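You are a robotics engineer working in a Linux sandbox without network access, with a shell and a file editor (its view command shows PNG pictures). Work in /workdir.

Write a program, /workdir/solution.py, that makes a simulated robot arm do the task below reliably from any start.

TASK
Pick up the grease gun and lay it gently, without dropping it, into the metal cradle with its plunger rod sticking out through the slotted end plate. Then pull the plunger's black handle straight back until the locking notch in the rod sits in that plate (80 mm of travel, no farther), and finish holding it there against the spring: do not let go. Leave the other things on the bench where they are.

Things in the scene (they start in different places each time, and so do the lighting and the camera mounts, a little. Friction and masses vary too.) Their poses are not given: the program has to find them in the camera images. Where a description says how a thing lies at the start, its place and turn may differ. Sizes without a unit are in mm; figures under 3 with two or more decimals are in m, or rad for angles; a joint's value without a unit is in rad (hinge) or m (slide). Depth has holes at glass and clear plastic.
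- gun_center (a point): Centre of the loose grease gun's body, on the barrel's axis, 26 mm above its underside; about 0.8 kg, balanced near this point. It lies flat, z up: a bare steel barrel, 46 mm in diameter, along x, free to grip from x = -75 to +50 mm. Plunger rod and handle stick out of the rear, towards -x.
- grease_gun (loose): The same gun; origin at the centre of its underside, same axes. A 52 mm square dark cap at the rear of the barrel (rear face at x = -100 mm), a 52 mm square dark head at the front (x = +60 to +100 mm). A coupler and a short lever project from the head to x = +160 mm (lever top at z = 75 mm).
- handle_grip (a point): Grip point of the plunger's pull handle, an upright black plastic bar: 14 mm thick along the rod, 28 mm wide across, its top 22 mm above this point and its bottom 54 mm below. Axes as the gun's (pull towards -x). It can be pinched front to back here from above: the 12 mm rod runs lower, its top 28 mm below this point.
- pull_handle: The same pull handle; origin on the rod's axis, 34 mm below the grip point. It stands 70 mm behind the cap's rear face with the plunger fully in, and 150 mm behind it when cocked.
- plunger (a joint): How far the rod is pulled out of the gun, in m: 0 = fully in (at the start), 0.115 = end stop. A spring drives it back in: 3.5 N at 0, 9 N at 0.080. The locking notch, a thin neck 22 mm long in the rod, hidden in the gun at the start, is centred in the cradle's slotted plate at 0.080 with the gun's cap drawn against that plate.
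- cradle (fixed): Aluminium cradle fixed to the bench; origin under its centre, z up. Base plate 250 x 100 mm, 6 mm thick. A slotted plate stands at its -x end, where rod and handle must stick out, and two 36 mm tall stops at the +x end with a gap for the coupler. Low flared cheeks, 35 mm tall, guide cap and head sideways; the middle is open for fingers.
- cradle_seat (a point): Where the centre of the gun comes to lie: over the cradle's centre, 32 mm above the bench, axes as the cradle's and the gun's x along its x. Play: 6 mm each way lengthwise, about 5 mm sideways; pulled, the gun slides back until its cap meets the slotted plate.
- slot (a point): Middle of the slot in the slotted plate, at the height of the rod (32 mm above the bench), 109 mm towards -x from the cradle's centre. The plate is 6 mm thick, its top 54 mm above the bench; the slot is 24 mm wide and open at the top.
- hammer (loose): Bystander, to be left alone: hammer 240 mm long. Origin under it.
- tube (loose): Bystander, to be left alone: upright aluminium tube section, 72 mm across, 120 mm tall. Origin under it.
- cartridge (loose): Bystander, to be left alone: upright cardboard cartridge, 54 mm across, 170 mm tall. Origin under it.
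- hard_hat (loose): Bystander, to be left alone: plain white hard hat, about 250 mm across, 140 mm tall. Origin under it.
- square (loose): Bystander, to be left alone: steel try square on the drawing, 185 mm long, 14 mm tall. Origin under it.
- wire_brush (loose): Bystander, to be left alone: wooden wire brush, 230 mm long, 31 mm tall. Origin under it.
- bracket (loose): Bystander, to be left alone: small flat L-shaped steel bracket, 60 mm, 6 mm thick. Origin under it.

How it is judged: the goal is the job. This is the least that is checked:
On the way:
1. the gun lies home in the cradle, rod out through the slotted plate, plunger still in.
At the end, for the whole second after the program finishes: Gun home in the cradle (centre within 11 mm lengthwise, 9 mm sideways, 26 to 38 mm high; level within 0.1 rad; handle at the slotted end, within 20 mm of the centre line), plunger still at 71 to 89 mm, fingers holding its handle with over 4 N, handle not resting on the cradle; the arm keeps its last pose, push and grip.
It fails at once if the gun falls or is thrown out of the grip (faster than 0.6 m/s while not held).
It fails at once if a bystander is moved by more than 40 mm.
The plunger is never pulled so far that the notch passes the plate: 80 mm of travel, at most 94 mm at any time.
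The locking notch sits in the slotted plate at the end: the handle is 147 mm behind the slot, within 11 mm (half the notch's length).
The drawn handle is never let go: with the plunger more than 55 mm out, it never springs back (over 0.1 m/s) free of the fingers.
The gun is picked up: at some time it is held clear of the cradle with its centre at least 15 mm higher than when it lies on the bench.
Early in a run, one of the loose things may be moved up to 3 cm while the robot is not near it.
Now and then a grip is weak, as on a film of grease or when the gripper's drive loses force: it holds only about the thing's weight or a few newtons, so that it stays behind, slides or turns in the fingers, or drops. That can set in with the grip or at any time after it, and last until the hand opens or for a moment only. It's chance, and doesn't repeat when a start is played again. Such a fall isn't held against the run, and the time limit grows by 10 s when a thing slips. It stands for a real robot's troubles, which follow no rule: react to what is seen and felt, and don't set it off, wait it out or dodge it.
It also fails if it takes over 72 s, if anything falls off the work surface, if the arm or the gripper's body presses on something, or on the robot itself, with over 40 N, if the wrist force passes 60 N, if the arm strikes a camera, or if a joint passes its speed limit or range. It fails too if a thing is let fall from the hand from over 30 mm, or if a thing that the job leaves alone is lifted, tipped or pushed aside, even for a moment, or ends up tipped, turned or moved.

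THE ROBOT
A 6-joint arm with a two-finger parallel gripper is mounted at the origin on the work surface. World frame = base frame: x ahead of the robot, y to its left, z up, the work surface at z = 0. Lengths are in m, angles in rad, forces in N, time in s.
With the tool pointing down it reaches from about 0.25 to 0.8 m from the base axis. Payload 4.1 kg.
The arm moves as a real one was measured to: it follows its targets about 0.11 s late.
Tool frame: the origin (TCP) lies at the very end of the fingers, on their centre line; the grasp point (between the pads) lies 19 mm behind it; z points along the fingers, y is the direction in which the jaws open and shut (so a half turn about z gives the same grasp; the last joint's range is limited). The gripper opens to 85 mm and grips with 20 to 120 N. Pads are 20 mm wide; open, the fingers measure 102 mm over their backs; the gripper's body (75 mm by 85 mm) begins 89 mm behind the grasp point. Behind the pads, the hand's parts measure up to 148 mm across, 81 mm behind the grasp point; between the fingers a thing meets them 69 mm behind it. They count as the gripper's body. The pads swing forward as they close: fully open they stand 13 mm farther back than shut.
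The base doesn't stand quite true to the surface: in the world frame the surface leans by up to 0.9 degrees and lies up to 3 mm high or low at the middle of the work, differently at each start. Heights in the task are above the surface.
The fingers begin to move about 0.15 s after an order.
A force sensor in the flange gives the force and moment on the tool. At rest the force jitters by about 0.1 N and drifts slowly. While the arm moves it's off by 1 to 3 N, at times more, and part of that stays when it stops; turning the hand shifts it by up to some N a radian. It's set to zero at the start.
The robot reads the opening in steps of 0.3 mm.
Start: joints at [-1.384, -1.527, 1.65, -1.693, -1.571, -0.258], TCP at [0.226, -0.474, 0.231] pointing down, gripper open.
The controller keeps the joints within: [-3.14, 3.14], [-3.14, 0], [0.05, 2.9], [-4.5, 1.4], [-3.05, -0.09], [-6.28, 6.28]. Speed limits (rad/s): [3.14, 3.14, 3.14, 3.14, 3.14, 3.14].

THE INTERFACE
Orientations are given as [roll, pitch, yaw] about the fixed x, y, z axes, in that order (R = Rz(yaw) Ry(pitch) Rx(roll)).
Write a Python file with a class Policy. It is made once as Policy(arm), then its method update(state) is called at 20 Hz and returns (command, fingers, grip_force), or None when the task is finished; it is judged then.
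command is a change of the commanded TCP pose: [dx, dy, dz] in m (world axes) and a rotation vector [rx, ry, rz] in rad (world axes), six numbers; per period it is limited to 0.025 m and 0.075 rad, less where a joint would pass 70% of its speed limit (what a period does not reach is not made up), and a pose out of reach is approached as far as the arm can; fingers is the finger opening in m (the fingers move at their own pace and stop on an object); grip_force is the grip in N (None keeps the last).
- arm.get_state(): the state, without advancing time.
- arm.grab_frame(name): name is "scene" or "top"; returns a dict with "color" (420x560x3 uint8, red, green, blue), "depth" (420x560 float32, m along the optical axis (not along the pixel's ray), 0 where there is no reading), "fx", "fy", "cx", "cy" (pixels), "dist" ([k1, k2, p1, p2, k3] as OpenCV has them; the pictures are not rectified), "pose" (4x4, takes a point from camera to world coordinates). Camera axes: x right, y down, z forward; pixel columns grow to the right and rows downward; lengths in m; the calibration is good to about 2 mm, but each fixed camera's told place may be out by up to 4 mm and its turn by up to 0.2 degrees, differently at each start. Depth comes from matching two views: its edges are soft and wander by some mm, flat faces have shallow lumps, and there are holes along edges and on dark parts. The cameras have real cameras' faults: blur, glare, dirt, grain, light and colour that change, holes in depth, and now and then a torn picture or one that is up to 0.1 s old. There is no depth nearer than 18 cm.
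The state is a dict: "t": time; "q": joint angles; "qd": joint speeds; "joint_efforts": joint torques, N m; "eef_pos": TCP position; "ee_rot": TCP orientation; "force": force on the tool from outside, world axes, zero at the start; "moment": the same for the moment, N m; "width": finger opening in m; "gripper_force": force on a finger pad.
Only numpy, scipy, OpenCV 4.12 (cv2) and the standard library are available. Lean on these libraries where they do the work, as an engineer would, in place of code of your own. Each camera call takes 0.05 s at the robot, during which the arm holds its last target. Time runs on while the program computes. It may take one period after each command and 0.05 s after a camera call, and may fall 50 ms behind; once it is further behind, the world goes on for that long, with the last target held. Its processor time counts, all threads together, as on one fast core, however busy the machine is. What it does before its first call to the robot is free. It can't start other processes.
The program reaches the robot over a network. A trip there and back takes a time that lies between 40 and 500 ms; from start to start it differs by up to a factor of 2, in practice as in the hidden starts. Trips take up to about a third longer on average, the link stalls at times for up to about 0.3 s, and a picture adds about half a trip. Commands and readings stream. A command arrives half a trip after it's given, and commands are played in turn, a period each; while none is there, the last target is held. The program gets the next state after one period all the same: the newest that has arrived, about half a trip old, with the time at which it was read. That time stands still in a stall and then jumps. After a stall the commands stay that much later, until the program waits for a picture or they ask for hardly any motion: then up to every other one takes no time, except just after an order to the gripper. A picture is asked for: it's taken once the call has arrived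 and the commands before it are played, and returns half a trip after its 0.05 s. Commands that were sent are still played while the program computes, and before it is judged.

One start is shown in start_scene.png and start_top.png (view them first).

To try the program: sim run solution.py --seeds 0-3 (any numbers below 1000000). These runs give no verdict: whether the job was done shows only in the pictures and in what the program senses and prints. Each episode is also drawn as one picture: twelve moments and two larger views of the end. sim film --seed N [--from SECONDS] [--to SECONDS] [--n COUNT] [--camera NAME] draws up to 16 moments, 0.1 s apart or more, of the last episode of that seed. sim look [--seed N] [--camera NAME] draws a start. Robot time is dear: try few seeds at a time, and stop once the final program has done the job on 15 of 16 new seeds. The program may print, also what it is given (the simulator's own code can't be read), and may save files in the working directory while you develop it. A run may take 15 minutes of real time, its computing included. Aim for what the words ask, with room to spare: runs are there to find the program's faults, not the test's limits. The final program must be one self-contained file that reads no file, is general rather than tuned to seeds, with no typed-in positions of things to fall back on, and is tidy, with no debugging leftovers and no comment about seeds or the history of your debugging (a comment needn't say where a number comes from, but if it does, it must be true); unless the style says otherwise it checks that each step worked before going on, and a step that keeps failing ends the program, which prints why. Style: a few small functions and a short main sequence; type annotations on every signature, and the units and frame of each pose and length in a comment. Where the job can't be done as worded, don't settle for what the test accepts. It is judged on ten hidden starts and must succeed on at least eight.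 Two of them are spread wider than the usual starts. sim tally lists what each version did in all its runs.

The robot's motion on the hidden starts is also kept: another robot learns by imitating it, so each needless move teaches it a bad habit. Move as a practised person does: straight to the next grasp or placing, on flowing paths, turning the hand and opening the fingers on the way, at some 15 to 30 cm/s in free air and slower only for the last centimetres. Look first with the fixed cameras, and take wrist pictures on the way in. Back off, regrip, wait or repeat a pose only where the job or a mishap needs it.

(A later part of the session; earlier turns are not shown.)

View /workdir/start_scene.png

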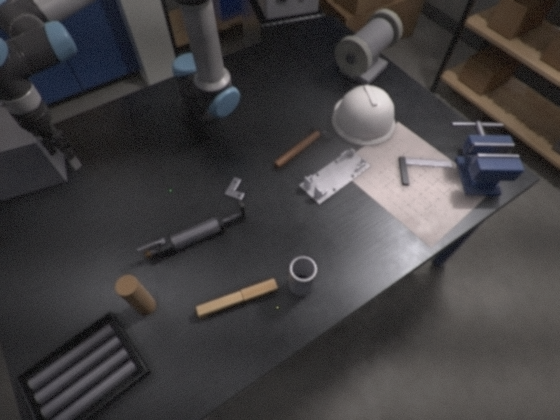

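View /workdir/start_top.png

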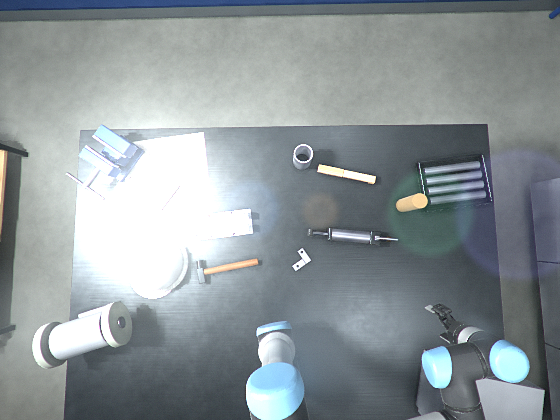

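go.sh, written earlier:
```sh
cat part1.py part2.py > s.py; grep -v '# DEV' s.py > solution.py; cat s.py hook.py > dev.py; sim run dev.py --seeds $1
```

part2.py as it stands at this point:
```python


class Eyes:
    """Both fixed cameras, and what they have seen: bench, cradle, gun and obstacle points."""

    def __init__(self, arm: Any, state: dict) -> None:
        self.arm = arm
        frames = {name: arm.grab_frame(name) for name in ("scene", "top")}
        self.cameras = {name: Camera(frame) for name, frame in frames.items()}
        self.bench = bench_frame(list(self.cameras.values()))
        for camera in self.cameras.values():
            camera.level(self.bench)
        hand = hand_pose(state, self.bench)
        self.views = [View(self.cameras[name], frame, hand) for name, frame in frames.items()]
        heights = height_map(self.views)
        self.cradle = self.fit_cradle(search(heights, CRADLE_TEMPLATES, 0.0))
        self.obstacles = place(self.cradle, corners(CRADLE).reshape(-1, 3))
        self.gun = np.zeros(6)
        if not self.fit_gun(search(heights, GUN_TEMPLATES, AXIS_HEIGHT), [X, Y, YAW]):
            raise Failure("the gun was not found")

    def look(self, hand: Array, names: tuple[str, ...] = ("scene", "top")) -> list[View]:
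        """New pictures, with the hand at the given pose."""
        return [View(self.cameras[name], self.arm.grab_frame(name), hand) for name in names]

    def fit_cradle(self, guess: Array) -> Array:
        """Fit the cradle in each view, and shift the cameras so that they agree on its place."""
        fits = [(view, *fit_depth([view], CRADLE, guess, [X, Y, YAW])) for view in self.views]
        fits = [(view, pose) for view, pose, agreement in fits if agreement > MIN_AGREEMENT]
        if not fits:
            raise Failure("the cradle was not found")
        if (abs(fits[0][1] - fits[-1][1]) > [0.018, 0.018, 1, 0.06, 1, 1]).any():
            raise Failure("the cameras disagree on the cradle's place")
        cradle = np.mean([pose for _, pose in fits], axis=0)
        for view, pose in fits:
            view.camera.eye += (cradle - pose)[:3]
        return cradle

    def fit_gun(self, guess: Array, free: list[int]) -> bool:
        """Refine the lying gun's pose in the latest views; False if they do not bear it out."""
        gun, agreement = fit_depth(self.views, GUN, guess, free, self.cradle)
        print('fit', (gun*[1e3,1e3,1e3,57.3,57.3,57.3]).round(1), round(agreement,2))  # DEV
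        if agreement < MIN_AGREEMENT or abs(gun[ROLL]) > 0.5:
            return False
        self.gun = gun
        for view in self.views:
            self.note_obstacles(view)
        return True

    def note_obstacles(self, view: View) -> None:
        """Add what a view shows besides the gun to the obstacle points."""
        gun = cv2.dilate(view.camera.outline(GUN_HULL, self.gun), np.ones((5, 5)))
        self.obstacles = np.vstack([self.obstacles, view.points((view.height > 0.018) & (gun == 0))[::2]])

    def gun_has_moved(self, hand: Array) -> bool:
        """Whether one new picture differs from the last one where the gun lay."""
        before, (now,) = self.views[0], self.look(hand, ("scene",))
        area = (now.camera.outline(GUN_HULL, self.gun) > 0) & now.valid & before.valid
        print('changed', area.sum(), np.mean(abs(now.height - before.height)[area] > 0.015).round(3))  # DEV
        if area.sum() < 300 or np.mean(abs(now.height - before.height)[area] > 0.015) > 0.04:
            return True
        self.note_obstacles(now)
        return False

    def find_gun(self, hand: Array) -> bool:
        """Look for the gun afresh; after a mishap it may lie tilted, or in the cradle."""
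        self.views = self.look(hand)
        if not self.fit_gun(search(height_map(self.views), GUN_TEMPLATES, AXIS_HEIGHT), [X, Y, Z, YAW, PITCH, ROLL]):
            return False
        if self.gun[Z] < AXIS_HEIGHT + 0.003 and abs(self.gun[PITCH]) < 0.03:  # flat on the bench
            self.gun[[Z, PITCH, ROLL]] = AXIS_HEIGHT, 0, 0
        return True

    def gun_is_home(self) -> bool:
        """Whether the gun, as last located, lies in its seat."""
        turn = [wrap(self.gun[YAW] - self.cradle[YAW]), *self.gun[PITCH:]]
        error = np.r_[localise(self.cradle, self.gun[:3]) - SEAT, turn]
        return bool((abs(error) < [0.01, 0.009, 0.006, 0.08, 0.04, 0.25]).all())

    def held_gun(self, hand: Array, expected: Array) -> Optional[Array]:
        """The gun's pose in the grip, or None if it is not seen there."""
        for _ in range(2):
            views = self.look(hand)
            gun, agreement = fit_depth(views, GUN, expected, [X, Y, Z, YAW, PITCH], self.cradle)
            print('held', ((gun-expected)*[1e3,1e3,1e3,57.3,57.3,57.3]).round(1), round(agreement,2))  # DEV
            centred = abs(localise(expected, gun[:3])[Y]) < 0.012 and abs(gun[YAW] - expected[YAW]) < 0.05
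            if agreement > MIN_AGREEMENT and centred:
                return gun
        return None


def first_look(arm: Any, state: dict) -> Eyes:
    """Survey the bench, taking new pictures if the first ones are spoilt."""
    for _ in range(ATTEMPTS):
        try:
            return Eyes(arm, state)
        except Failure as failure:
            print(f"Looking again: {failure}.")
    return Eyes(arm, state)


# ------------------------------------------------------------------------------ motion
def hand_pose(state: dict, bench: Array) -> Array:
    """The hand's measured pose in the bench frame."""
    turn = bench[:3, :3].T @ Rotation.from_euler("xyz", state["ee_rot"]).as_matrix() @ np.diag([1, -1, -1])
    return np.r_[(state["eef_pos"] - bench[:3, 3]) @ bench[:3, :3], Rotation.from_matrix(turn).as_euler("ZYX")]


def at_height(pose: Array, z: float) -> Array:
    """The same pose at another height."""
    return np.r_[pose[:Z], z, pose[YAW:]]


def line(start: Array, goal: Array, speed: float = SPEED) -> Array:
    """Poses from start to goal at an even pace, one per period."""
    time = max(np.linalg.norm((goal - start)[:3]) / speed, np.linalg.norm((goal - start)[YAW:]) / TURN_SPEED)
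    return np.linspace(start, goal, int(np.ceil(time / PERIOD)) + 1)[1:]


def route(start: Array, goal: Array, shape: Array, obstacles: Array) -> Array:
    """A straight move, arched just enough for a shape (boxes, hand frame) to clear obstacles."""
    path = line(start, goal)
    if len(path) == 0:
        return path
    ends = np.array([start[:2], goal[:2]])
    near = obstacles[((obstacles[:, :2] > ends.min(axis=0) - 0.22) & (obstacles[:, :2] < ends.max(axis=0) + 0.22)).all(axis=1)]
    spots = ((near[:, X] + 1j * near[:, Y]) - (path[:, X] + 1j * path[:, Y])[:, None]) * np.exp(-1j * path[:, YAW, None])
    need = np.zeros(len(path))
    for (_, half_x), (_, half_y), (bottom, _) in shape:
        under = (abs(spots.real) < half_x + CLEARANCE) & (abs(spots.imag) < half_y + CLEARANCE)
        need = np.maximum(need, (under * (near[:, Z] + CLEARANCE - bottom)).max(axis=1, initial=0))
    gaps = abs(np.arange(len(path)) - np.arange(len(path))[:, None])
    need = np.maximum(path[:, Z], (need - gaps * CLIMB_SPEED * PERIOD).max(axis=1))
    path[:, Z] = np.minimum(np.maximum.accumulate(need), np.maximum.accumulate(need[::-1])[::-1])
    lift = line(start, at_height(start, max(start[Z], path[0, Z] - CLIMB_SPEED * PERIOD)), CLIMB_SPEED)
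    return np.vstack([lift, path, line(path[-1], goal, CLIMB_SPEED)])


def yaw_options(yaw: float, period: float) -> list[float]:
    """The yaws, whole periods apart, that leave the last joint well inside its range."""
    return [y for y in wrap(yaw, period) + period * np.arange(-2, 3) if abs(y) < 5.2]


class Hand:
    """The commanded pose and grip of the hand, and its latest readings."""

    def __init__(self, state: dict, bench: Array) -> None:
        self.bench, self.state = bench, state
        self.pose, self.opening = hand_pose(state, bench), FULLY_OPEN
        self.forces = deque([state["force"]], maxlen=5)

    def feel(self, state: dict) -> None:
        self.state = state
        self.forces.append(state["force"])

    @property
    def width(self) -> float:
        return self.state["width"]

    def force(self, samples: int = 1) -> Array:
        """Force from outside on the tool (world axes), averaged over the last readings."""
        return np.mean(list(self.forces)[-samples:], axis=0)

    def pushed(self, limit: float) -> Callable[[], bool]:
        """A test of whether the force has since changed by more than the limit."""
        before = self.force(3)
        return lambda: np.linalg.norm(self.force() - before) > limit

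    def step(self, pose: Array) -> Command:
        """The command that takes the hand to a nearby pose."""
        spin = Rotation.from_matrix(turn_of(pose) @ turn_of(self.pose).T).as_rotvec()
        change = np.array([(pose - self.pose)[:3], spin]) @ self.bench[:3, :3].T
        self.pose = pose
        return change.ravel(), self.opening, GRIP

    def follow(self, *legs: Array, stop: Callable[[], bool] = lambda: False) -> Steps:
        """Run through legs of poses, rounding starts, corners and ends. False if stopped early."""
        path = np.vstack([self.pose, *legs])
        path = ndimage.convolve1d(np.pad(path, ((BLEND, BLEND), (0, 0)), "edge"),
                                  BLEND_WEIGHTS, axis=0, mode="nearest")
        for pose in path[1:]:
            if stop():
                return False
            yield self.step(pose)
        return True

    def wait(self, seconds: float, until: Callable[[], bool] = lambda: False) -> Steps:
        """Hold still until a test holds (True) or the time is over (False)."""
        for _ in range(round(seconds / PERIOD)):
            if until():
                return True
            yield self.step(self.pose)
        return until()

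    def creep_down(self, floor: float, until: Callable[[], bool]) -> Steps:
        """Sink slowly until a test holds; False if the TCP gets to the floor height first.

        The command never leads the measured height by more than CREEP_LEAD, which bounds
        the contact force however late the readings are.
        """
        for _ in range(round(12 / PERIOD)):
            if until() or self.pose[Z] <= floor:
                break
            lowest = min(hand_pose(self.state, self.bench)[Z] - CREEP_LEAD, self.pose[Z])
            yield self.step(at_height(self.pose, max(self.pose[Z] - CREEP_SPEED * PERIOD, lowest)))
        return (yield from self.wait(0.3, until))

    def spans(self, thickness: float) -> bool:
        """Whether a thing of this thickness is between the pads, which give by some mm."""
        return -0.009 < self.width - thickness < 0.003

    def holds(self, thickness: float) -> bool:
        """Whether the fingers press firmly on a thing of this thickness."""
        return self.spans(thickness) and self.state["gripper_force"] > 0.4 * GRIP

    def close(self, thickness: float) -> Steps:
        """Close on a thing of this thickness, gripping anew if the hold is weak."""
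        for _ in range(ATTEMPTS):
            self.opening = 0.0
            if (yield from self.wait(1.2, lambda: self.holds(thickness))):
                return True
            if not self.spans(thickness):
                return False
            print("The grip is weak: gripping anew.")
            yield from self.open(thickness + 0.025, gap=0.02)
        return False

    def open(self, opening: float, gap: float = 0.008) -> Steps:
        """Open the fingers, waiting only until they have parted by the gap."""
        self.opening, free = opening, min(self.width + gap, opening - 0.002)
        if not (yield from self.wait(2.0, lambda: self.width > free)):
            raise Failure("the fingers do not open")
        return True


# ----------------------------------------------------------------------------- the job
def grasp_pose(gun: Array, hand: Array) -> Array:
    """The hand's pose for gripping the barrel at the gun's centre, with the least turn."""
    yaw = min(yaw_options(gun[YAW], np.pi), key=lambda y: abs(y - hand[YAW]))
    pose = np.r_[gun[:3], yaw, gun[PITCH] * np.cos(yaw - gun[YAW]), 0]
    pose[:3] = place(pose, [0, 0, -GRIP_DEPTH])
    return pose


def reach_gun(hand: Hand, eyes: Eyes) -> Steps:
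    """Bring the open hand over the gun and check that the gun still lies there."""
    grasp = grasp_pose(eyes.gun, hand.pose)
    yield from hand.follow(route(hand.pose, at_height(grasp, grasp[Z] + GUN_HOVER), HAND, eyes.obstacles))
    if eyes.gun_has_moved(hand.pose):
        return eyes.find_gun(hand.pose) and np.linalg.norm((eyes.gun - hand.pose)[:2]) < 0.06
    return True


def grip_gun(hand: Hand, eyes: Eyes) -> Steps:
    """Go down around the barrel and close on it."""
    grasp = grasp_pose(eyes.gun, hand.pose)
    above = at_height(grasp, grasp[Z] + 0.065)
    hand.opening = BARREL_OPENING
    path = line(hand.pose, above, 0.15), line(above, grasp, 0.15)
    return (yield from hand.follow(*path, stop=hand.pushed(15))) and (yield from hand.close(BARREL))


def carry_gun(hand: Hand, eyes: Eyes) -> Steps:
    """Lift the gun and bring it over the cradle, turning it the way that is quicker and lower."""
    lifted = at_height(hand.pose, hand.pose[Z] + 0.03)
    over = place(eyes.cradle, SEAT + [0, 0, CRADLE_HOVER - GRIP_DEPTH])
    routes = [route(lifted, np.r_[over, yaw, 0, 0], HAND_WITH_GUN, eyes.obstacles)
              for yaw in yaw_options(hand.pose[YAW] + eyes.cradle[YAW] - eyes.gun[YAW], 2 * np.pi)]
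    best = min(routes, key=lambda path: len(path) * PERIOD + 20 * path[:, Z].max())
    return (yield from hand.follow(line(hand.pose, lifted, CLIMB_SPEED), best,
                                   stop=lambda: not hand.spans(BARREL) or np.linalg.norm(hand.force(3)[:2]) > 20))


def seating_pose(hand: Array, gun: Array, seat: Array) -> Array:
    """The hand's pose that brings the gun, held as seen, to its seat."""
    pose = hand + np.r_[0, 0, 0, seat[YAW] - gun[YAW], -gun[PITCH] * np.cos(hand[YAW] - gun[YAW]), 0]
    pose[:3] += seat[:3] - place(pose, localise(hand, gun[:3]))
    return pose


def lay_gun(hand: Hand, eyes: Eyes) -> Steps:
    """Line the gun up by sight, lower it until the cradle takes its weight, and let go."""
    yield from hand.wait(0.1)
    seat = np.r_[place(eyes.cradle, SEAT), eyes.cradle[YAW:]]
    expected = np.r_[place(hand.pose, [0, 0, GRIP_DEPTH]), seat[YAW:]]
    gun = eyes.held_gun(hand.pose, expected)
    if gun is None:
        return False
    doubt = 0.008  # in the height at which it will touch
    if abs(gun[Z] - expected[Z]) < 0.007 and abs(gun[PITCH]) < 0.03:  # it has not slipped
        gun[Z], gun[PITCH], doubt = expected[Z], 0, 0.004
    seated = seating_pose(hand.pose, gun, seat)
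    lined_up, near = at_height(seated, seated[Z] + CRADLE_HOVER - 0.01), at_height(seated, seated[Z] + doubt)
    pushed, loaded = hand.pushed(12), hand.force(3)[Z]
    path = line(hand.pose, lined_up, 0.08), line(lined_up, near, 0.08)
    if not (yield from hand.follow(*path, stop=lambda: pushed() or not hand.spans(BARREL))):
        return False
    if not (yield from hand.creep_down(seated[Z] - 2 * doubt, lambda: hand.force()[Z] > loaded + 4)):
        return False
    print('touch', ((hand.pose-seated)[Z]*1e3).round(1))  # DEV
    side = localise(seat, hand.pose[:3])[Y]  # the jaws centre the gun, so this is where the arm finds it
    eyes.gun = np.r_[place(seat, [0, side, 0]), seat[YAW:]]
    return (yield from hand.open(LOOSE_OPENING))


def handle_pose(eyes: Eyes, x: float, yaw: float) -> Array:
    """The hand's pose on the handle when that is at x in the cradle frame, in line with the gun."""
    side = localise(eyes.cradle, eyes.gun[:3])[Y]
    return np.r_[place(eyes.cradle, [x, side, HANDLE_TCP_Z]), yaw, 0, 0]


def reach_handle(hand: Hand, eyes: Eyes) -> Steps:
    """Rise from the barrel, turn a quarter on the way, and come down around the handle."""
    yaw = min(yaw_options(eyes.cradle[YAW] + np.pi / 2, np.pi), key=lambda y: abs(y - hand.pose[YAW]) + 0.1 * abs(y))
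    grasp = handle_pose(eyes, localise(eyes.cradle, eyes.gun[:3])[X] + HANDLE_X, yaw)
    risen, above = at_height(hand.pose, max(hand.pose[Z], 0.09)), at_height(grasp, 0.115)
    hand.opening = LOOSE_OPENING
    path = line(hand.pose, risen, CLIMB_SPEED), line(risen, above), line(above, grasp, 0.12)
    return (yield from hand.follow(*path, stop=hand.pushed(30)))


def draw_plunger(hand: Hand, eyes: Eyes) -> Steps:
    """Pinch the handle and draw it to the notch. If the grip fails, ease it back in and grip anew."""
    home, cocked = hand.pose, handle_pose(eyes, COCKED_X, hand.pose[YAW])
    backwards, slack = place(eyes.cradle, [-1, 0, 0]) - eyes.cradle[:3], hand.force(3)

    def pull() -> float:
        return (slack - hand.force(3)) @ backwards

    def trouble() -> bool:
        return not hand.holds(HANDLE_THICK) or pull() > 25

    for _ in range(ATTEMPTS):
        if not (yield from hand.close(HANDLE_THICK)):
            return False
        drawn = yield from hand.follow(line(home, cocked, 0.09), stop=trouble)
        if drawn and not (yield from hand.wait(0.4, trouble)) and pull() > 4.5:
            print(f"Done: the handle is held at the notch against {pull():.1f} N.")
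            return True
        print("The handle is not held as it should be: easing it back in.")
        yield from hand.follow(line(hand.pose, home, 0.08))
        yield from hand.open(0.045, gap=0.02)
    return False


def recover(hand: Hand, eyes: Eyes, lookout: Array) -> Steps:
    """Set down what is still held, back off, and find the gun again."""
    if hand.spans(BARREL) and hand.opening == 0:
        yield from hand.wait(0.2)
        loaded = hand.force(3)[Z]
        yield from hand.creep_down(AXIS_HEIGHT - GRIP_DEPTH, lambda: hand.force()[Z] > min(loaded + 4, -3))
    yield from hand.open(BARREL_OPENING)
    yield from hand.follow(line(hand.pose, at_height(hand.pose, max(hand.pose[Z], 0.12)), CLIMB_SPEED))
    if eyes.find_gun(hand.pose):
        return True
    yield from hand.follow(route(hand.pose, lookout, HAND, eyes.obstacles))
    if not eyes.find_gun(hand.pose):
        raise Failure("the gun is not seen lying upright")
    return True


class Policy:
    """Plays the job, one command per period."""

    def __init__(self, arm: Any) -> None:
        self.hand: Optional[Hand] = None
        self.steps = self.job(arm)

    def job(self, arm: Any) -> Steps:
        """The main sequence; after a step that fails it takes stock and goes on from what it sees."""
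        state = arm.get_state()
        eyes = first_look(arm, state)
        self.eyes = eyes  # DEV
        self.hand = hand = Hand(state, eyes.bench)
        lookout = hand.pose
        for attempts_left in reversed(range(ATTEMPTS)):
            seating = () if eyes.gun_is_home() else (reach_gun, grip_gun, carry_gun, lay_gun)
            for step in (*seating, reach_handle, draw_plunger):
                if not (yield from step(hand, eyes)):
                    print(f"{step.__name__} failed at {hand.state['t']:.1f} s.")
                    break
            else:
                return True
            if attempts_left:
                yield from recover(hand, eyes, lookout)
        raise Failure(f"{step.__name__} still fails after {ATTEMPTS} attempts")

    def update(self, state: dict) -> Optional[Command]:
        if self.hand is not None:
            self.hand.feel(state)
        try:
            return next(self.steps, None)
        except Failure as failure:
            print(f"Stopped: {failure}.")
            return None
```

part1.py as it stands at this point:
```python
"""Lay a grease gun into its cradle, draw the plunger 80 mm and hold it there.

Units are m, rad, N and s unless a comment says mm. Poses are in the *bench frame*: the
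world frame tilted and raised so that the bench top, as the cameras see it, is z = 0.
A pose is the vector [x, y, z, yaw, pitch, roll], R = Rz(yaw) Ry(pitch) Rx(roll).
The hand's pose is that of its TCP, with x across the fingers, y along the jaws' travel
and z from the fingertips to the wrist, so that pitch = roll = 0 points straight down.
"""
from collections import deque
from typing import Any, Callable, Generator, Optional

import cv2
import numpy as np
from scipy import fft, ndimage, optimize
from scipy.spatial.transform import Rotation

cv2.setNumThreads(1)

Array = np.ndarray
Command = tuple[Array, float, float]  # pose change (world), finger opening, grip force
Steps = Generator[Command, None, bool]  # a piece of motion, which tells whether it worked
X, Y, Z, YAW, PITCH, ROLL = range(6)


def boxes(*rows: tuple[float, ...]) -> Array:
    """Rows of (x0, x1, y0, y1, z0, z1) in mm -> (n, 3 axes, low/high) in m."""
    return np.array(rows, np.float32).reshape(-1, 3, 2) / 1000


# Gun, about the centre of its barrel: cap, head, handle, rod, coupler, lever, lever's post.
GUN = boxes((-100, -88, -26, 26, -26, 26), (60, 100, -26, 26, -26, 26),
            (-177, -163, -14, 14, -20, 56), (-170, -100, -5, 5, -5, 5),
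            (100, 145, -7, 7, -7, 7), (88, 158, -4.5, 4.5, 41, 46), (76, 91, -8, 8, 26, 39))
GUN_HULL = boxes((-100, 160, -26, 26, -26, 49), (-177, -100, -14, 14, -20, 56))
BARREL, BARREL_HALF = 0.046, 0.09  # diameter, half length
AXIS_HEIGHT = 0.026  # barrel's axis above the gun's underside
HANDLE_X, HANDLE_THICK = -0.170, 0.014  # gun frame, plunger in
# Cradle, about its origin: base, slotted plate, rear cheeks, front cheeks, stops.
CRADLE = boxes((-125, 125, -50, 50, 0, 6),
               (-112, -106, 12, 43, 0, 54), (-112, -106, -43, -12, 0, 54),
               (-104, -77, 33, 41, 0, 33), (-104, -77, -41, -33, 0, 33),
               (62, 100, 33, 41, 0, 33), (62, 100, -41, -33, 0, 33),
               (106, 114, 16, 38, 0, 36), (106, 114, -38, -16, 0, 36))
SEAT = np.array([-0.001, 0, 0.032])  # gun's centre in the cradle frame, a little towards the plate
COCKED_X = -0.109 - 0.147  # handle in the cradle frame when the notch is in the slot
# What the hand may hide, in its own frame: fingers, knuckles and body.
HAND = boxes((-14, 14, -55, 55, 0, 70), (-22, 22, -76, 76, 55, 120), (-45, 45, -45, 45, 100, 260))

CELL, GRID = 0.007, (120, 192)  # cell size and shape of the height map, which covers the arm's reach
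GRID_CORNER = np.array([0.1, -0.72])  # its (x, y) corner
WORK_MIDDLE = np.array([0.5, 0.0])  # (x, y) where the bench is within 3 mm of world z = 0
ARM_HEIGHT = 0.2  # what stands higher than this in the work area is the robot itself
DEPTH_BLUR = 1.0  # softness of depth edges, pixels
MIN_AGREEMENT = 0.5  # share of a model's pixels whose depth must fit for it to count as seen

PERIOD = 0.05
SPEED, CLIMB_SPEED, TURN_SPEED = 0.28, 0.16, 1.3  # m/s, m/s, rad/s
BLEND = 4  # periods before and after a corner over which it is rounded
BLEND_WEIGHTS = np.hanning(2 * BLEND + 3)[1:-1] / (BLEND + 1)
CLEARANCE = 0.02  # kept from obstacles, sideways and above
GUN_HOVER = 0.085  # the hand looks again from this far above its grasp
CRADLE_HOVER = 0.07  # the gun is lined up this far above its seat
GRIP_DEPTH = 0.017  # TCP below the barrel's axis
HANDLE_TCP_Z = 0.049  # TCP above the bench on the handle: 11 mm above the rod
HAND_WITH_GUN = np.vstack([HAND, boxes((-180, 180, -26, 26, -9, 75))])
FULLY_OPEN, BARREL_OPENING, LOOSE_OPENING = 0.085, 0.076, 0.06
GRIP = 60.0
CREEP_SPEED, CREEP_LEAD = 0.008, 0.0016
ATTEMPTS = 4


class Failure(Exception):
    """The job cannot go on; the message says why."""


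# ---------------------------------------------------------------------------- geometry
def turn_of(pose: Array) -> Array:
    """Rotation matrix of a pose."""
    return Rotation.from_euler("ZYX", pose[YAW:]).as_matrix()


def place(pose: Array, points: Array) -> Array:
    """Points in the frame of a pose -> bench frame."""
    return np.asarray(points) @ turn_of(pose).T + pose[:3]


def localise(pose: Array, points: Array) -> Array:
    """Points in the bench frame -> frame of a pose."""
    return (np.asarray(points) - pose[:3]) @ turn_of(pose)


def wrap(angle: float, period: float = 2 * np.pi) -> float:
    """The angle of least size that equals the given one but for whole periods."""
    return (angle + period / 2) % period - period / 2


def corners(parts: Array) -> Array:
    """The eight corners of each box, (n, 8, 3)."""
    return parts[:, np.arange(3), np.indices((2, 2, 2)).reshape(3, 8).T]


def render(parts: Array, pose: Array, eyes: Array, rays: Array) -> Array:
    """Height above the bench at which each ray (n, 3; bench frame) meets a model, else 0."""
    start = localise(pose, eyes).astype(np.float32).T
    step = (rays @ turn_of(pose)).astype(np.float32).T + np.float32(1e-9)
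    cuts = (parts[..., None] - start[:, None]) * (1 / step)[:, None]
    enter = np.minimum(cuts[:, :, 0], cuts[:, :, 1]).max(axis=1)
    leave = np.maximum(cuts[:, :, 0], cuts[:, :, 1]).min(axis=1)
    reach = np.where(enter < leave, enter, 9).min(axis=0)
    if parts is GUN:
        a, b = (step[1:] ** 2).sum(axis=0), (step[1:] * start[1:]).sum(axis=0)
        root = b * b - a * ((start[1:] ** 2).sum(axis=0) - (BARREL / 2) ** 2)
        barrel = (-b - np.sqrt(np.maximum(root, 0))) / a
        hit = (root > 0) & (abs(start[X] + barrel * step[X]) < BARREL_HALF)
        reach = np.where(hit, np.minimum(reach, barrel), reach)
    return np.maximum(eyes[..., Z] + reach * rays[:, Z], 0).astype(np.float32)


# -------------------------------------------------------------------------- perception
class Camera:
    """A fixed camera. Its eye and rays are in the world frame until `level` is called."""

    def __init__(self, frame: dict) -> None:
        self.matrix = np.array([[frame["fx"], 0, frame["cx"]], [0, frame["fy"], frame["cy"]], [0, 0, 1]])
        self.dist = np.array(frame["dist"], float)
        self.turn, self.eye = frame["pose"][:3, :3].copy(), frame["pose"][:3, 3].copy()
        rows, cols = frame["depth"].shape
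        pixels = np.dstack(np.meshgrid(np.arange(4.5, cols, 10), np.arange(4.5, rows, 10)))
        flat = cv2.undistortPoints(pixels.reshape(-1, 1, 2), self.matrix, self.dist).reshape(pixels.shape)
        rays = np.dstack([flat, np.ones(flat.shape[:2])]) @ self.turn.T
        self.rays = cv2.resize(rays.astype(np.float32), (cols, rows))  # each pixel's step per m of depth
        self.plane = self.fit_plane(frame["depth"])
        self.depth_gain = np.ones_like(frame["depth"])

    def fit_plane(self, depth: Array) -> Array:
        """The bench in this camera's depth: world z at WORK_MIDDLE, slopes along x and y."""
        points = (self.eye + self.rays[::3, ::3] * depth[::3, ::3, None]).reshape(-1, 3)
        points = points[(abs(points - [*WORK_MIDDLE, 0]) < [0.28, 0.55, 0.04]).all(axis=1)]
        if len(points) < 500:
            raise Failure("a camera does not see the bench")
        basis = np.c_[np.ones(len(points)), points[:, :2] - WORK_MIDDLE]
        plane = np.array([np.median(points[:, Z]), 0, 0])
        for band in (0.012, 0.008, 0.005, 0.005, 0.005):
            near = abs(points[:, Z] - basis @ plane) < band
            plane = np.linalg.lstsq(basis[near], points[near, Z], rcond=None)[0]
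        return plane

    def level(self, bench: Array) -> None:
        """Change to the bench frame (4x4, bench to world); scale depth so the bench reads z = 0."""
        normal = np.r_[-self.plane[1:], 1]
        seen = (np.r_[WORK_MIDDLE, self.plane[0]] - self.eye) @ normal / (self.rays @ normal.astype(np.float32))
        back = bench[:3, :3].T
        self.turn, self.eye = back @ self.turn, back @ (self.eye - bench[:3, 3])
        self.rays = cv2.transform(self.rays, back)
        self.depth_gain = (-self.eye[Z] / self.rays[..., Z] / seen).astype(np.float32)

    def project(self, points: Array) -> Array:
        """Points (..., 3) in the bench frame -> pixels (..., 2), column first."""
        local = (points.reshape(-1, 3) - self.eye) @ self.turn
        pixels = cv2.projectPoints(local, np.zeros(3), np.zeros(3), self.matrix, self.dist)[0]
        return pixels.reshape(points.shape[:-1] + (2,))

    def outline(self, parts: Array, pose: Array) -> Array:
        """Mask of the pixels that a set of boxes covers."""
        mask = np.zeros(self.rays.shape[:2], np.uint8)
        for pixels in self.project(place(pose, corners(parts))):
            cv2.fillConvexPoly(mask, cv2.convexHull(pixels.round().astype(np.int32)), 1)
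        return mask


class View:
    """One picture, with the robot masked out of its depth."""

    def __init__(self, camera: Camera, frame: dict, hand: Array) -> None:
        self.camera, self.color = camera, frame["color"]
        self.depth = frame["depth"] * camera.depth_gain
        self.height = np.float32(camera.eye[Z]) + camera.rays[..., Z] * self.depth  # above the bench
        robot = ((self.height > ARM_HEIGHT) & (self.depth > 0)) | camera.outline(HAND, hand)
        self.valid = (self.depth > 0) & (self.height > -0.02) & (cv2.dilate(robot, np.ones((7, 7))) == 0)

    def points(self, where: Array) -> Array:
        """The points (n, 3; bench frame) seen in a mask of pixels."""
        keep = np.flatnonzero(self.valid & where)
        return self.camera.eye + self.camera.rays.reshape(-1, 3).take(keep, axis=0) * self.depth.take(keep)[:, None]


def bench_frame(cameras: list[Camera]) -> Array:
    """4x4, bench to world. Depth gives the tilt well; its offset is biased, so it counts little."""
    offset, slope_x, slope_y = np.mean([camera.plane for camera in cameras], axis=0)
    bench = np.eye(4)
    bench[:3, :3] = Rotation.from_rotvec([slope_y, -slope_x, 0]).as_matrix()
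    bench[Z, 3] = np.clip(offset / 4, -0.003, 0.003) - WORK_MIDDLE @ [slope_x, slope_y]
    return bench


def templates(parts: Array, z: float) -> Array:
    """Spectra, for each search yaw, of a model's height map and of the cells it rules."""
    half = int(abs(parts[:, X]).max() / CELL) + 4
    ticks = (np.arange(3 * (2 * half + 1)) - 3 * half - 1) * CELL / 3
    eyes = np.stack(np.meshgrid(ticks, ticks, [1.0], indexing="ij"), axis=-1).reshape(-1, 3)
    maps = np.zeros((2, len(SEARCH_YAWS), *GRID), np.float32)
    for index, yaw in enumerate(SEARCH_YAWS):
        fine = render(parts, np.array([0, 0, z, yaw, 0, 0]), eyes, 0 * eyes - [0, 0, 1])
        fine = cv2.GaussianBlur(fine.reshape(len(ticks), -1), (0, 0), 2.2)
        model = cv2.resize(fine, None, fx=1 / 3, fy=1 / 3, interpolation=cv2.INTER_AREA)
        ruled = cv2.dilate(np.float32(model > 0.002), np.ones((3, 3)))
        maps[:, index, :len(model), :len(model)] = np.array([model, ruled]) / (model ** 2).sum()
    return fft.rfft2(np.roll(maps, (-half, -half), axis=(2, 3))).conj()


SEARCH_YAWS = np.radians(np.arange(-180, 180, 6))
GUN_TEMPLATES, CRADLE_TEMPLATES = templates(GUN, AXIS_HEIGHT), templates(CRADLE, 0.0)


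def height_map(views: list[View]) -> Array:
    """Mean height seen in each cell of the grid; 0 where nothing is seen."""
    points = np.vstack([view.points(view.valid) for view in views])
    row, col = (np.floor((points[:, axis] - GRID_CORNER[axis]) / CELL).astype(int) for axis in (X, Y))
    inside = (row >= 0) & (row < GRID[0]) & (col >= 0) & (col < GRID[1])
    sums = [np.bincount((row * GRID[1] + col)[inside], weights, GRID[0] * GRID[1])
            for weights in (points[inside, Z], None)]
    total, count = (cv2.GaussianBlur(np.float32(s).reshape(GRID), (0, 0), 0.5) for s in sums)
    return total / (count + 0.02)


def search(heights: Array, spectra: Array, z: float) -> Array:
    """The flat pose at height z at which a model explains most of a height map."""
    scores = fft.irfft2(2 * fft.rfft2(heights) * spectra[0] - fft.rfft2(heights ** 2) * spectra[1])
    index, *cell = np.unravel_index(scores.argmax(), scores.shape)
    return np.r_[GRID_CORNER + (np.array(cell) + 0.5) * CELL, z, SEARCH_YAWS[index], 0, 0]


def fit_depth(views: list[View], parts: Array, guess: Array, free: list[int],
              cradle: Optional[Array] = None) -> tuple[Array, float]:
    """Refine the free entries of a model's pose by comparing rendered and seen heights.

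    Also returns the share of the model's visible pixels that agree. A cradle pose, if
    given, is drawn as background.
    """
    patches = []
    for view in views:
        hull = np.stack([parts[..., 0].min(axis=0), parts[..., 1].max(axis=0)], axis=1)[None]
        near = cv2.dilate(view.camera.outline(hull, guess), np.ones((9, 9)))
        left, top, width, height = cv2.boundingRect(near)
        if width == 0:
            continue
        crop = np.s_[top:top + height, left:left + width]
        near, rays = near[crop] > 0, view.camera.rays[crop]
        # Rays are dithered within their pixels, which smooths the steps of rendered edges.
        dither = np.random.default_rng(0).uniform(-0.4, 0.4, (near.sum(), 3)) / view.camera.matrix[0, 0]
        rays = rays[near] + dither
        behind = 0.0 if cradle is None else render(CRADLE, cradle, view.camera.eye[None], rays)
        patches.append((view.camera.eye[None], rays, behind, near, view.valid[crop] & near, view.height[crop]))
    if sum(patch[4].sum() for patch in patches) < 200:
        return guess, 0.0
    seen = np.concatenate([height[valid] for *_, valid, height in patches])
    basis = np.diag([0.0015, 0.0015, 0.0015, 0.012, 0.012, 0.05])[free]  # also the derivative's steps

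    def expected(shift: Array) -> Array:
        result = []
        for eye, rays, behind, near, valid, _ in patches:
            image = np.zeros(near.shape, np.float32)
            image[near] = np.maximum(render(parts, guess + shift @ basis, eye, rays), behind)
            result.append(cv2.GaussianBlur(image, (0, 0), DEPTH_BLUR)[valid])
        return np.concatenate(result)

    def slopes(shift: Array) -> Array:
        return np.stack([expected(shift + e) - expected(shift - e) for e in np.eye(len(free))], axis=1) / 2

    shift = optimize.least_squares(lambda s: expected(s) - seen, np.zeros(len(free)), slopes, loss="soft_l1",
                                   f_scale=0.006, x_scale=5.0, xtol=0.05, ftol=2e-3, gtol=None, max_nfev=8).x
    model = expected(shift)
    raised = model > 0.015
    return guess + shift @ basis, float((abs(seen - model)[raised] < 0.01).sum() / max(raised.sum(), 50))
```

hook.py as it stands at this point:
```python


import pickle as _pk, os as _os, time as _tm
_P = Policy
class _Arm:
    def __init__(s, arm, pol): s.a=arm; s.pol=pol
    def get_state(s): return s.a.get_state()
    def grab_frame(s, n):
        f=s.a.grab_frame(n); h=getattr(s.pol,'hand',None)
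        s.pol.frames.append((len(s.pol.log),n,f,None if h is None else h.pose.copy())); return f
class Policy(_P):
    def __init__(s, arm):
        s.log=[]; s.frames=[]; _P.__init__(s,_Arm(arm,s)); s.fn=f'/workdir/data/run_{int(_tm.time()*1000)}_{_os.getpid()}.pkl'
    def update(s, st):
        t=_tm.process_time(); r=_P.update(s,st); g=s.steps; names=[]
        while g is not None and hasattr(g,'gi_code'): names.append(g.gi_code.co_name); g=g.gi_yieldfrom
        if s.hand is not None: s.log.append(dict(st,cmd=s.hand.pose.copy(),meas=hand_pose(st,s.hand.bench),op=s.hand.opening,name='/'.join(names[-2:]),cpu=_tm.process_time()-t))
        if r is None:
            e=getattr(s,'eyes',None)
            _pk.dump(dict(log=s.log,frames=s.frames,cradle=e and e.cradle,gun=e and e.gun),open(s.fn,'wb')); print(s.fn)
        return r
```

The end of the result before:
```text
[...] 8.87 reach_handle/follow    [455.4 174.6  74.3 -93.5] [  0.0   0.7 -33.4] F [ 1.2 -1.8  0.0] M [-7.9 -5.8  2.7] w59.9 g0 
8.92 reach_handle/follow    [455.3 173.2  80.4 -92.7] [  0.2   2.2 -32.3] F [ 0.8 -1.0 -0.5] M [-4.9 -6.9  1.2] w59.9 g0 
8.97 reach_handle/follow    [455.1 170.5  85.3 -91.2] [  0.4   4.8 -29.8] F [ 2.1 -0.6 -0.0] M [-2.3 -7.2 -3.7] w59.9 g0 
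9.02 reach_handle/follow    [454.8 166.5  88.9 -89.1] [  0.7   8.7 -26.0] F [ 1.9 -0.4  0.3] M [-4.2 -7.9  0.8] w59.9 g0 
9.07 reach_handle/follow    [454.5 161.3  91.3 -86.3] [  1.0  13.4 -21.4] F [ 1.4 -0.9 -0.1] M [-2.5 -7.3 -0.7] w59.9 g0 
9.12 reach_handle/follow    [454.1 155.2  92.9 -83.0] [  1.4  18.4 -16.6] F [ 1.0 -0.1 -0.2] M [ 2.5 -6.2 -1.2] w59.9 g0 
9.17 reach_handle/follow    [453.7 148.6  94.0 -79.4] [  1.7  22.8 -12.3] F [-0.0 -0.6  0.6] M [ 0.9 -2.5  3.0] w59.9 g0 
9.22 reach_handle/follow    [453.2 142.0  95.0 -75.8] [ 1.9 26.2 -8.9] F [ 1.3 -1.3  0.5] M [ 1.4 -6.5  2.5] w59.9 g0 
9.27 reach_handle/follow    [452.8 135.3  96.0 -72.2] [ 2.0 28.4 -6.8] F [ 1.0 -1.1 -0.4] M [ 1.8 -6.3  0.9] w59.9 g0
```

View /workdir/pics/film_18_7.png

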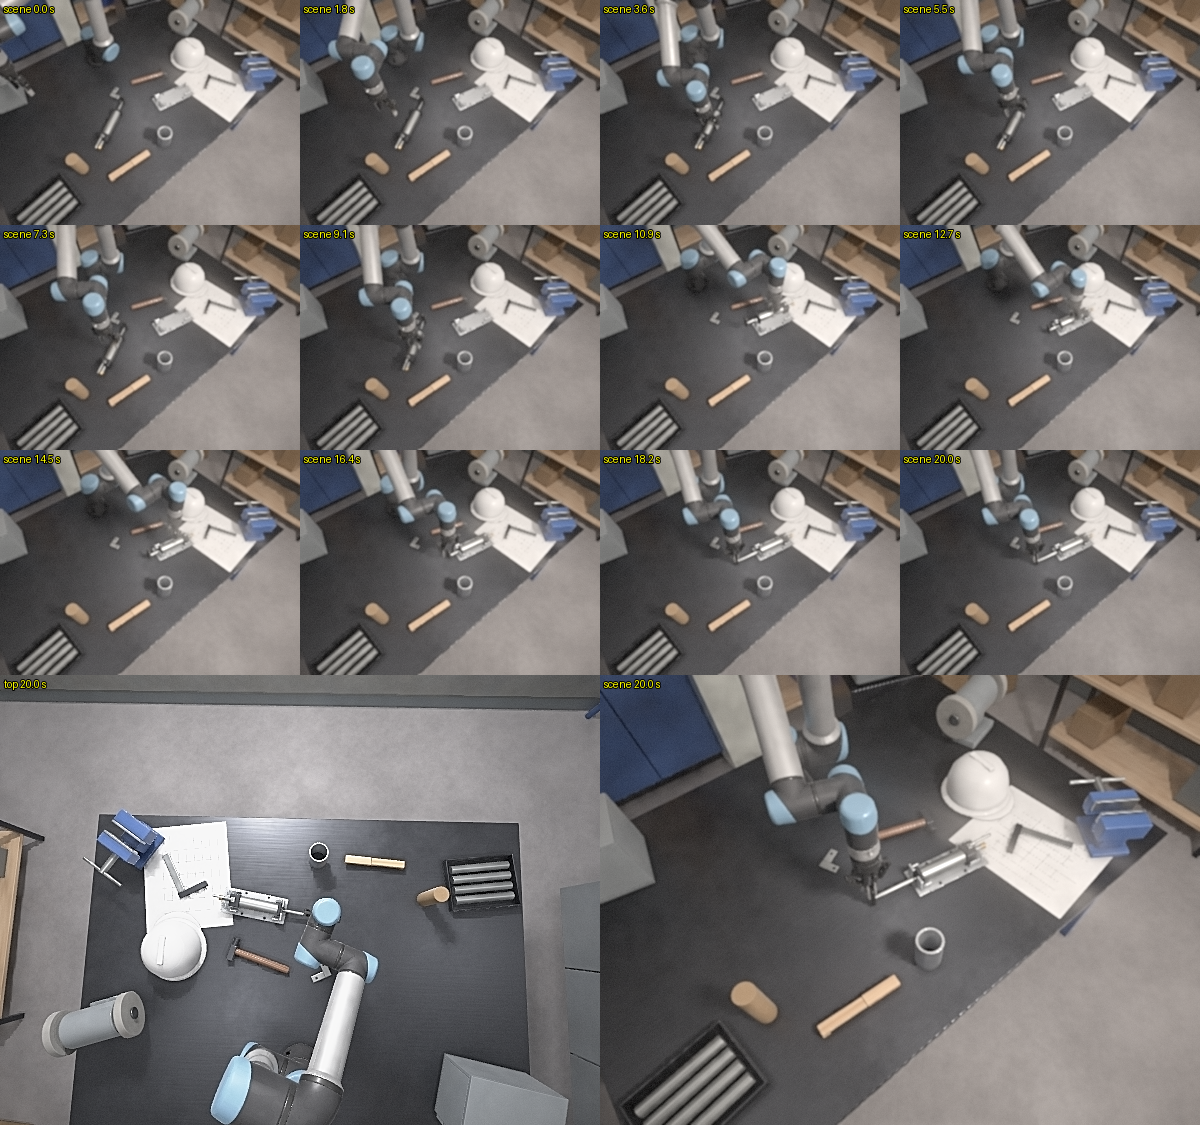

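```bash
cd /workdir; python - <<'E'
s=open('part2.py').read()
def rep(a,b):
    global s
    assert s.count(a)==1,a
    s=s.replace(a,b)
rep('''        self.obstacles = np.vstack([self.obstacles, view.points((view.height > 0.018) & (gun == 0))[::2]])
''','''        points = np.vstack([self.obstacles, view.points((view.height > 0.018) & (gun == 0))])
        points = points[np.argsort(-points[:, Z])]
        cells = np.round(points[:, :2] / CELL) @ [1, 10000]
        self.obstacles = points[np.unique(cells, return_index=True)[1]]  # the highest in each cell
''')
rep("place(self.cradle, corners(CRADLE).reshape(-1, 3))","place(self.cradle, np.linspace(corners(CRADLE)[:, :4], corners(CRADLE)[:, 4:], 6).reshape(-1, 3))")
rep("> 0.015) > 0.04:","> 0.015) > 0.08:")
rep("AXIS_HEIGHT + 0.003 and","AXIS_HEIGHT + 0.005 and")
rep(s[s.index('def route('):s.index('def yaw_options')],'''def clear_heights(path: Array, shape: Array, obstacles: Array) -> Array:
    """At each pose, the least height at which a shape (boxes, hand frame) clears all; 0 if free."""
    low, high = path[:, :2].min(axis=0) - 0.22, path[:, :2].max(axis=0) + 0.22
    near = obstacles[((obstacles[:, :2] > low) & (obstacles[:, :2] < high)).all(axis=1)]
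    spots = (near[:, :2] @ [1, 1j] - (path[:, :2] @ [1, 1j])[:, None]) * np.exp(-1j * path[:, YAW, None])
    need = np.zeros(len(path))
    for (_, half_x), (_, half_y), (bottom, _) in shape:
        under = (abs(spots.real) < half_x + CLEARANCE) & (abs(spots.imag) < half_y + CLEARANCE)
        need = np.maximum(need, (under * (near[:, Z] + CLEARANCE - bottom)).max(axis=1, initial=0))
    return need


def route(start: Array, goal: Array, shape: Array, obstacles: Array, bow: float = 0.0) -> Array:
    """A direct move, bowed to the left by `bow` and arched just enough to clear the obstacles."""
    path = line(start, goal, SPEED / (1 + 2 * abs(bow)))
    heading = np.arctan2(*(goal - start)[[Y, X]])
    swing = bow * np.sin(np.linspace(0, np.pi, len(path) + 1)[1:])
    path[:, :2] += np.outer(swing, [-np.sin(heading), np.cos(heading)])
    climb = CLIMB_SPEED * PERIOD
    gaps = abs(np.arange(len(path)) - np.arange(len(path))[:, None])
    need = np.maximum(path[:, Z], (clear_heights(path, shape, obstacles) - gaps * climb).max(axis=1))
    path[:, Z] = np.minimum(np.maximum.accumulate(need), np.maximum.accumulate(need[::-1])[::-1])
    lift = line(start, at_height(start, max(start[Z], path[0, Z] - climb)), CLIMB_SPEED)
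    return np.vstack([lift, path, line(path[-1], goal, CLIMB_SPEED)])


''')
rep("int(np.ceil(time / PERIOD)) + 1)[1:]","int(np.ceil(time / PERIOD - 1e-6)) + 1)[1:]")
rep("    path = line(start, goal, SPEED / (1 + 2 * abs(bow)))\n","    path = line(start, goal, SPEED / (1 + 2 * abs(bow)))\n    if len(path) == 0:\n        return path\n")
rep('''        self.forces = deque([state["force"]], maxlen=5)
''','''        self.forces = deque([state["force"]], maxlen=3)
        self.empty = 0.0  # vertical force reading before the gun was last gripped
''')
rep('''    def pushed(self''','''    def load(self) -> float:
        """The weight that hangs on the hand."""
        return self.empty - self.force(3)[Z]

    def pushed(self''')
rep(s[s.index('        for _ in range(round(12 / PERIOD))'):s.index('    def spans')],'''        for _ in range(round(15 / PERIOD)):
            if until() or self.pose[Z] <= floor:
                break
            lowest = min(hand_pose(self.state, self.bench)[Z] - CREEP_LEAD, self.pose[Z])
            yield self.step(at_height(self.pose, max(self.pose[Z] - CREEP_SPEED * PERIOD, lowest)))
        if not (yield from self.wait(0.3, until)):
            return False
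        yield self.step(at_height(self.pose, hand_pose(self.state, self.bench)[Z]))  # press no harder
        return True

''')
rep("> 0.4 * GRIP","> 0.6 * GRIP")
rep('''            if (yield from self.wait(1.2, lambda: self.holds(thickness))):
''','''            yield from self.wait(1.5, lambda: self.width < thickness + 0.003)
            if (yield from self.wait(0.4, lambda: self.holds(thickness))):
''')
rep('''    return (yield from hand.follow(*path, stop=hand.pushed(15))) and''','''    hand.empty = hand.force(3)[Z]
    return (yield from hand.follow(*path, stop=hand.pushed(15))) and''')
rep(s[s.index('def carry_gun'):s.index('def seating_pose')],'''def carry_gun(hand: Hand, eyes: Eyes) -> Steps:
    """Lift the gun and bring it over the cradle by a quick, low way."""
    lifted = at_height(hand.pose, hand.pose[Z] + 0.045)
    over = place(eyes.cradle, SEAT + [0, 0, CRADLE_HOVER - GRIP_DEPTH])
    yaws = yaw_options(hand.pose[YAW] + eyes.cradle[YAW] - eyes.gun[YAW], 2 * np.pi)
    routes = [route(lifted, np.r_[over, yaw, 0, 0], HAND_WITH_GUN, eyes.obstacles, bow)
              for yaw in yaws if abs(yaw - hand.pose[YAW]) < 4.2 or len(yaws) == 1
              for bow in (0, -0.04, 0.04, -0.08, 0.08)]
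    costs = [len(path) * PERIOD + 20 * path[:, Z].max() + 3 * np.linalg.norm(np.diff(path[:, :2], axis=0), axis=1).sum()
             for path in routes]
    print('route', int(np.argmin(costs)), [round(p[:,Z].max()*1e3) for p in routes])  # DEV

    def trouble() -> bool:
        """The gun is gone or struck, or the grip is weak and there is room to set it down."""
        if not hand.spans(BARREL) or np.linalg.norm(hand.force(3)[:2]) > 20:
            return True
        weak = not hand.holds(BARREL) or (hand.pose[Z] >= lifted[Z] and hand.load() < 2)
        return weak and (hand.pose[Z] < lifted[Z] or clear_heights(hand.pose[None], HAND_WITH_GUN, eyes.obstacles)[0] == 0)

    return (yield from hand.follow(line(hand.pose, lifted, CLIMB_SPEED), routes[np.argmin(costs)], stop=trouble))


''')
rep(s[s.index('    doubt = 0.008'):s.index("    print('touch'")],'''    if abs(gun[PITCH]) < 0.045:  # no more than the fit's own error
        gun[PITCH] = 0
    seated = seating_pose(hand.pose, gun, seat)
    lined_up, near = at_height(seated, seated[Z] + CRADLE_HOVER - 0.01), at_height(seated, seated[Z] + 0.005)
    pushed, loaded = hand.pushed(12), hand.force(3)[Z]
    path = line(hand.pose, lined_up, 0.08), line(lined_up, near, 0.08)
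    if not (yield from hand.follow(*path, stop=lambda: pushed() or not hand.spans(BARREL))):
        return False
    if not (yield from hand.creep_down(seated[Z] - 0.01, lambda: hand.force()[Z] > loaded + 4)):
        return False
''')
rep('''        print("The handle is not held as it should be: easing it back in.")
        yield from hand.follow(line(hand.pose, home, 0.08))
''','''        if hand.width < HANDLE_THICK / 3:
            return False
        print("The handle is not held as it should be: easing it back in.")
        yield from hand.follow(line(hand.pose, home, 0.09))
''')
rep(s[s.index('def recover'):s.index('    yield from hand.open(BARREL_OPENING)')],'''def set_down(hand: Hand, eyes: Eyes) -> Steps:
    """Lower the gun where it is, for as long as it hangs in the fingers."""
    def unloaded() -> bool:
        return hand.load() < 3 or not hand.spans(BARREL)

    yield from hand.wait(0.25, lambda: not hand.spans(BARREL))
    lowest = AXIS_HEIGHT - GRIP_DEPTH
    near = max(clear_heights(hand.pose[None], HAND_WITH_GUN, eyes.obstacles)[0], lowest + CLEARANCE)
    if near < hand.pose[Z]:
        yield from hand.follow(line(hand.pose, at_height(hand.pose, near), 0.08), stop=unloaded)
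    return (yield from hand.creep_down(lowest - 0.005, unloaded))


def recover(hand: Hand, eyes: Eyes, lookout: Array) -> Steps:
    """Set down what is still held, back off, and find the gun again."""
    if hand.opening == 0 and hand.spans(BARREL):
        yield from set_down(hand, eyes)
''')
open('part2.py','w').write(s)
s=open('part1.py').read()
rep("[-0.001, 0, 0.032]","[-0.0015, 0, 0.032]")
rep("COCKED_X = -0.109 - 0.147  # handle in the cradle frame when the notch is in the slot","COCKED_X = -0.109 - 0.147 - 0.001  # cradle frame: slot, handle behind it, the arm's give under the spring")
open('part1.py','w').write(s)
s=open('hook.py').read()
rep("        if r is None:\n            e=getattr(s,'eyes',None)\n","""        if r is None:
            e=getattr(s,'eyes',None)
            if e is not None:
                v=e.look(s.hand.pose); GUN[2,0]-=.08; GUN[3,0,0]-=.08
                g,q=fit_depth(v,GUN,np.r_[place(e.cradle,[-.004,0,.032]),e.cradle[3:]],[X,Y,YAW],e.cradle)
                print('END gun in cradle',(localise(e.cradle,g[:3])*1e3).round(1),round((g[3]-e.cradle[3])*57.3,1),round(q,2),'hand',(localise(e.cradle,hand_pose(st,e.bench)[:3])*1e3).round(1),'yaw',round(s.hand.pose[3],2))
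""")
rep("_P = Policy","_P = Policy; np.set_printoptions(suppress=True)")
open('hook.py','w').write(s)
E
sh go.sh 10-17 | grep -v drawn
```

```text
seed 10: ran (16.25 s, 0.05 s of it while the program computed)
  peaks (forces smoothed over 0.04 s; joint_speed as a share of its limit): {'wrist_N': 11.59, 'joint_speed': 0.32}
  printed:
    fit [ 477.4 -328.7   26.   -55.4    0.     0. ] 0.88
    changed 1704 0.018
    route 5 [202, 202, 197, 203, 197, 201, 201, 201, 203, 201]
    held [ 1.5  0.3  1.3 -0.2 -1.2  0. ] 0.69
    touch 0.8
    Done: the handle is held at the notch against 10.4 N.
    END gun in cradle [-5.4 -0.6 32. ] -0.1 0.88 hand [-256.     1.1   49.2] yaw -0.24
    /workdir/data/run_1799216791794_11392.pkl
seed 11: ran (15.72 s, 0.1 s of it while the program computed)
  peaks (forces smoothed over 0.04 s; joint_speed as a share of its limit): {'wrist_N': 13.56, 'joint_speed': 0.33}
  printed:
    fit [ 570.9 -221.5   26.    -7.     0.     0. ] 0.89
    changed 994 0.0
    route 4 [149, 149, 149, 149, 85]
    held [-4.  -0.7 -0.9 -0.1  0.4  0. ] 0.71
    touch 0.1
    Done: the handle is held at the notch against 10.0 N.
    END gun in cradle [-6.7  0.3 32. ] 0.2 0.88 hand [-255.8   -3.6   49. ] yaw -0.29
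    /workdir/data/run_1799216791713_11394.pkl
seed 12: ran (16.52 s, 0.05 s of it while the program computed)
  peaks (forces smoothed over 0.04 s; joint_speed as a share of its limit): {'wrist_N': 12.48, 'joint_speed': 0.47}
  printed:
    fit [ 512.4 -279.3   26.    59.3    0.     0. ] 0.89
    changed 2104 0.016
    route 0 [85, 85, 85, 85, 85]
    held [ 1.3 -3.  -2.9 -0.2  0.5  0. ] 0.79
    touch -2.7
    Done: the handle is held at the notch against 9.6 N.
    END gun in cradle [-6.1 -1.4 32. ] -0.5 0.86 hand [-256.     1.6   49.3] yaw -0.21
    /workdir/data/run_1799216792003_11393.pkl
seed 13: ran (24.16 s, 0.42 s of it while the program computed)
  peaks (forces smoothed over 0.04 s; joint_speed as a share of its limit): {'wrist_N': 12.54, 'joint_speed': 0.52}
  printed:
    fit [ 503.7 -256.3   26.  -167.2    0.     0. ] 0.91
    changed 1115 0.624
    fit [ 844.5 -296.9   -0.6   71.9   -1.7    2.9] 0.48
    reach_gun failed at 2.2 s.
    fit [ 565.3 -266.4   16.6 -165.7  -19.6  -12.4] 0.54
    changed 811 0.001
    grip_gun failed at 7.7 s.
    fit [ 497.5 -282.3   24.4 -166.9    0.1    1.1] 0.94
    changed 566 0.009
    route 0 [97, 97, 97, 159, 97]
    held [ 0.4  1.4  0.2  0.  -1.6  0. ] 0.7
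    touch 0.8
    Done: the handle is held at the notch against 9.4 N.
    END gun in cradle [-5.7 -1.3 32. ] 0.1 0.88 hand [-256.     0.1   49.1] yaw -0.15
    /workdir/data/run_1799216791871_11395.pkl
seed 14: ran (16.47 s, 0.06 s of it while the program computed)
  peaks (forces smoothed over 0.04 s; joint_speed as a share of its limit): {'wrist_N': 16.63, 'joint_speed': 0.52}
  printed:
    fit [ 547.5 -270.2   26.  -100.3    0.     0. ] 0.91
    changed 2295 0.02
    route 2 [148, 148, 145, 148, 145, 146, 148, 145, 174, 145]
    held [-3.5  5.7 -1.4  0.2 -0.5  0. ] 0.71
    touch -0.9
    Done: the handle is held at the notch against 9.5 N.
    END gun in cradle [-4.3 -0.5 32. ] 0.1 0.89 hand [-255.6   -2.5   49.1] yaw -2.91
    /workdir/data/run_1799216860642_13144.pkl
seed 15: ran (16.08 s)
  peaks (forces smoothed over 0.04 s; joint_speed as a share of its limit): {'wrist_N': 17.58, 'joint_speed': 0.58}
  printed:
    fit [ 464.5 -267.4   26.  -150.7    0.     0. ] 0.85
    changed 1132 0.012
    route 0 [85, 85, 85, 85, 85, 85, 85, 85, 111, 85]
    held [-1.7  3.7 -2.7  0.6 -0.4  0. ] 0.76
    touch -3.1
    Done: the handle is held at the notch against 9.4 N.
    END gun in cradle [-8.4 -0.9 32. ] -0.5 0.87 hand [-256.    -2.9   49.2] yaw -3.44
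    /workdir/data/run_1799216865073_13223.pkl
seed 16: ran (20.58 s, 0.12 s of it while the program computed)
  peaks (forces smoothed over 0.04 s; joint_speed as a share of its limit): {'wrist_N': 20.04, 'joint_speed': 0.47}
  printed:
    fit [ 397.3 -248.4   26.   172.3    0.     0. ] 0.89
    changed 831 0.562
    fit [ 460.  -274.1   19.2  172.7  -19.8   -0.3] 0.51
    reach_gun failed at 1.8 s.
    fit [ 456.2 -273.4   17.8  172.1  -17.9    1. ] 0.46
    fit [ 390.6 -265.3   26.3  172.6   -0.6   -1.2] 0.91
    changed 812 0.012
    route 0 [85, 85, 85, 85, 219]
    held [-0.   1.  -2.9 -0.3 -1.2  0. ] 0.74
    touch -2.0
    Done: the handle is held at the notch against 9.8 N.
    END gun in cradle [-6.8 -0.6 32. ] -0.3 0.89 hand [-255.9   -0.4   49.2] yaw -0.1
    /workdir/data/run_1799216869029_13226.pkl
seed 17: ran (20.72 s)
  peaks (forces smoothed over 0.04 s; joint_speed as a share of its limit): {'wrist_N': 16.59, 'joint_speed': 0.47}
  printed:
    fit [ 436.1 -285.5   26.    87.9    0.     0. ] 0.9
    changed 2131 0.006
    route 0 [85, 85, 85, 85, 85]
    carry_gun failed at 3.8 s.
    fit [ 435.2 -285.7   25.3   88.     0.2    0.8] 0.93
    changed 2191 0.024
    route 0 [85, 85, 85, 85, 85]
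    held [-1.8 -0.2  1.1 -0.1 -1.2  0. ] 0.66
    touch 1.4
    Done: the handle is held at the notch against 9.5 N.
    END gun in cradle [-7.5  0.6 32. ] 0.1 0.92 hand [-255.8   -2.1   49.2] yaw -0.08
    /workdir/data/run_1799216907688_14424.pkl
8 run
```

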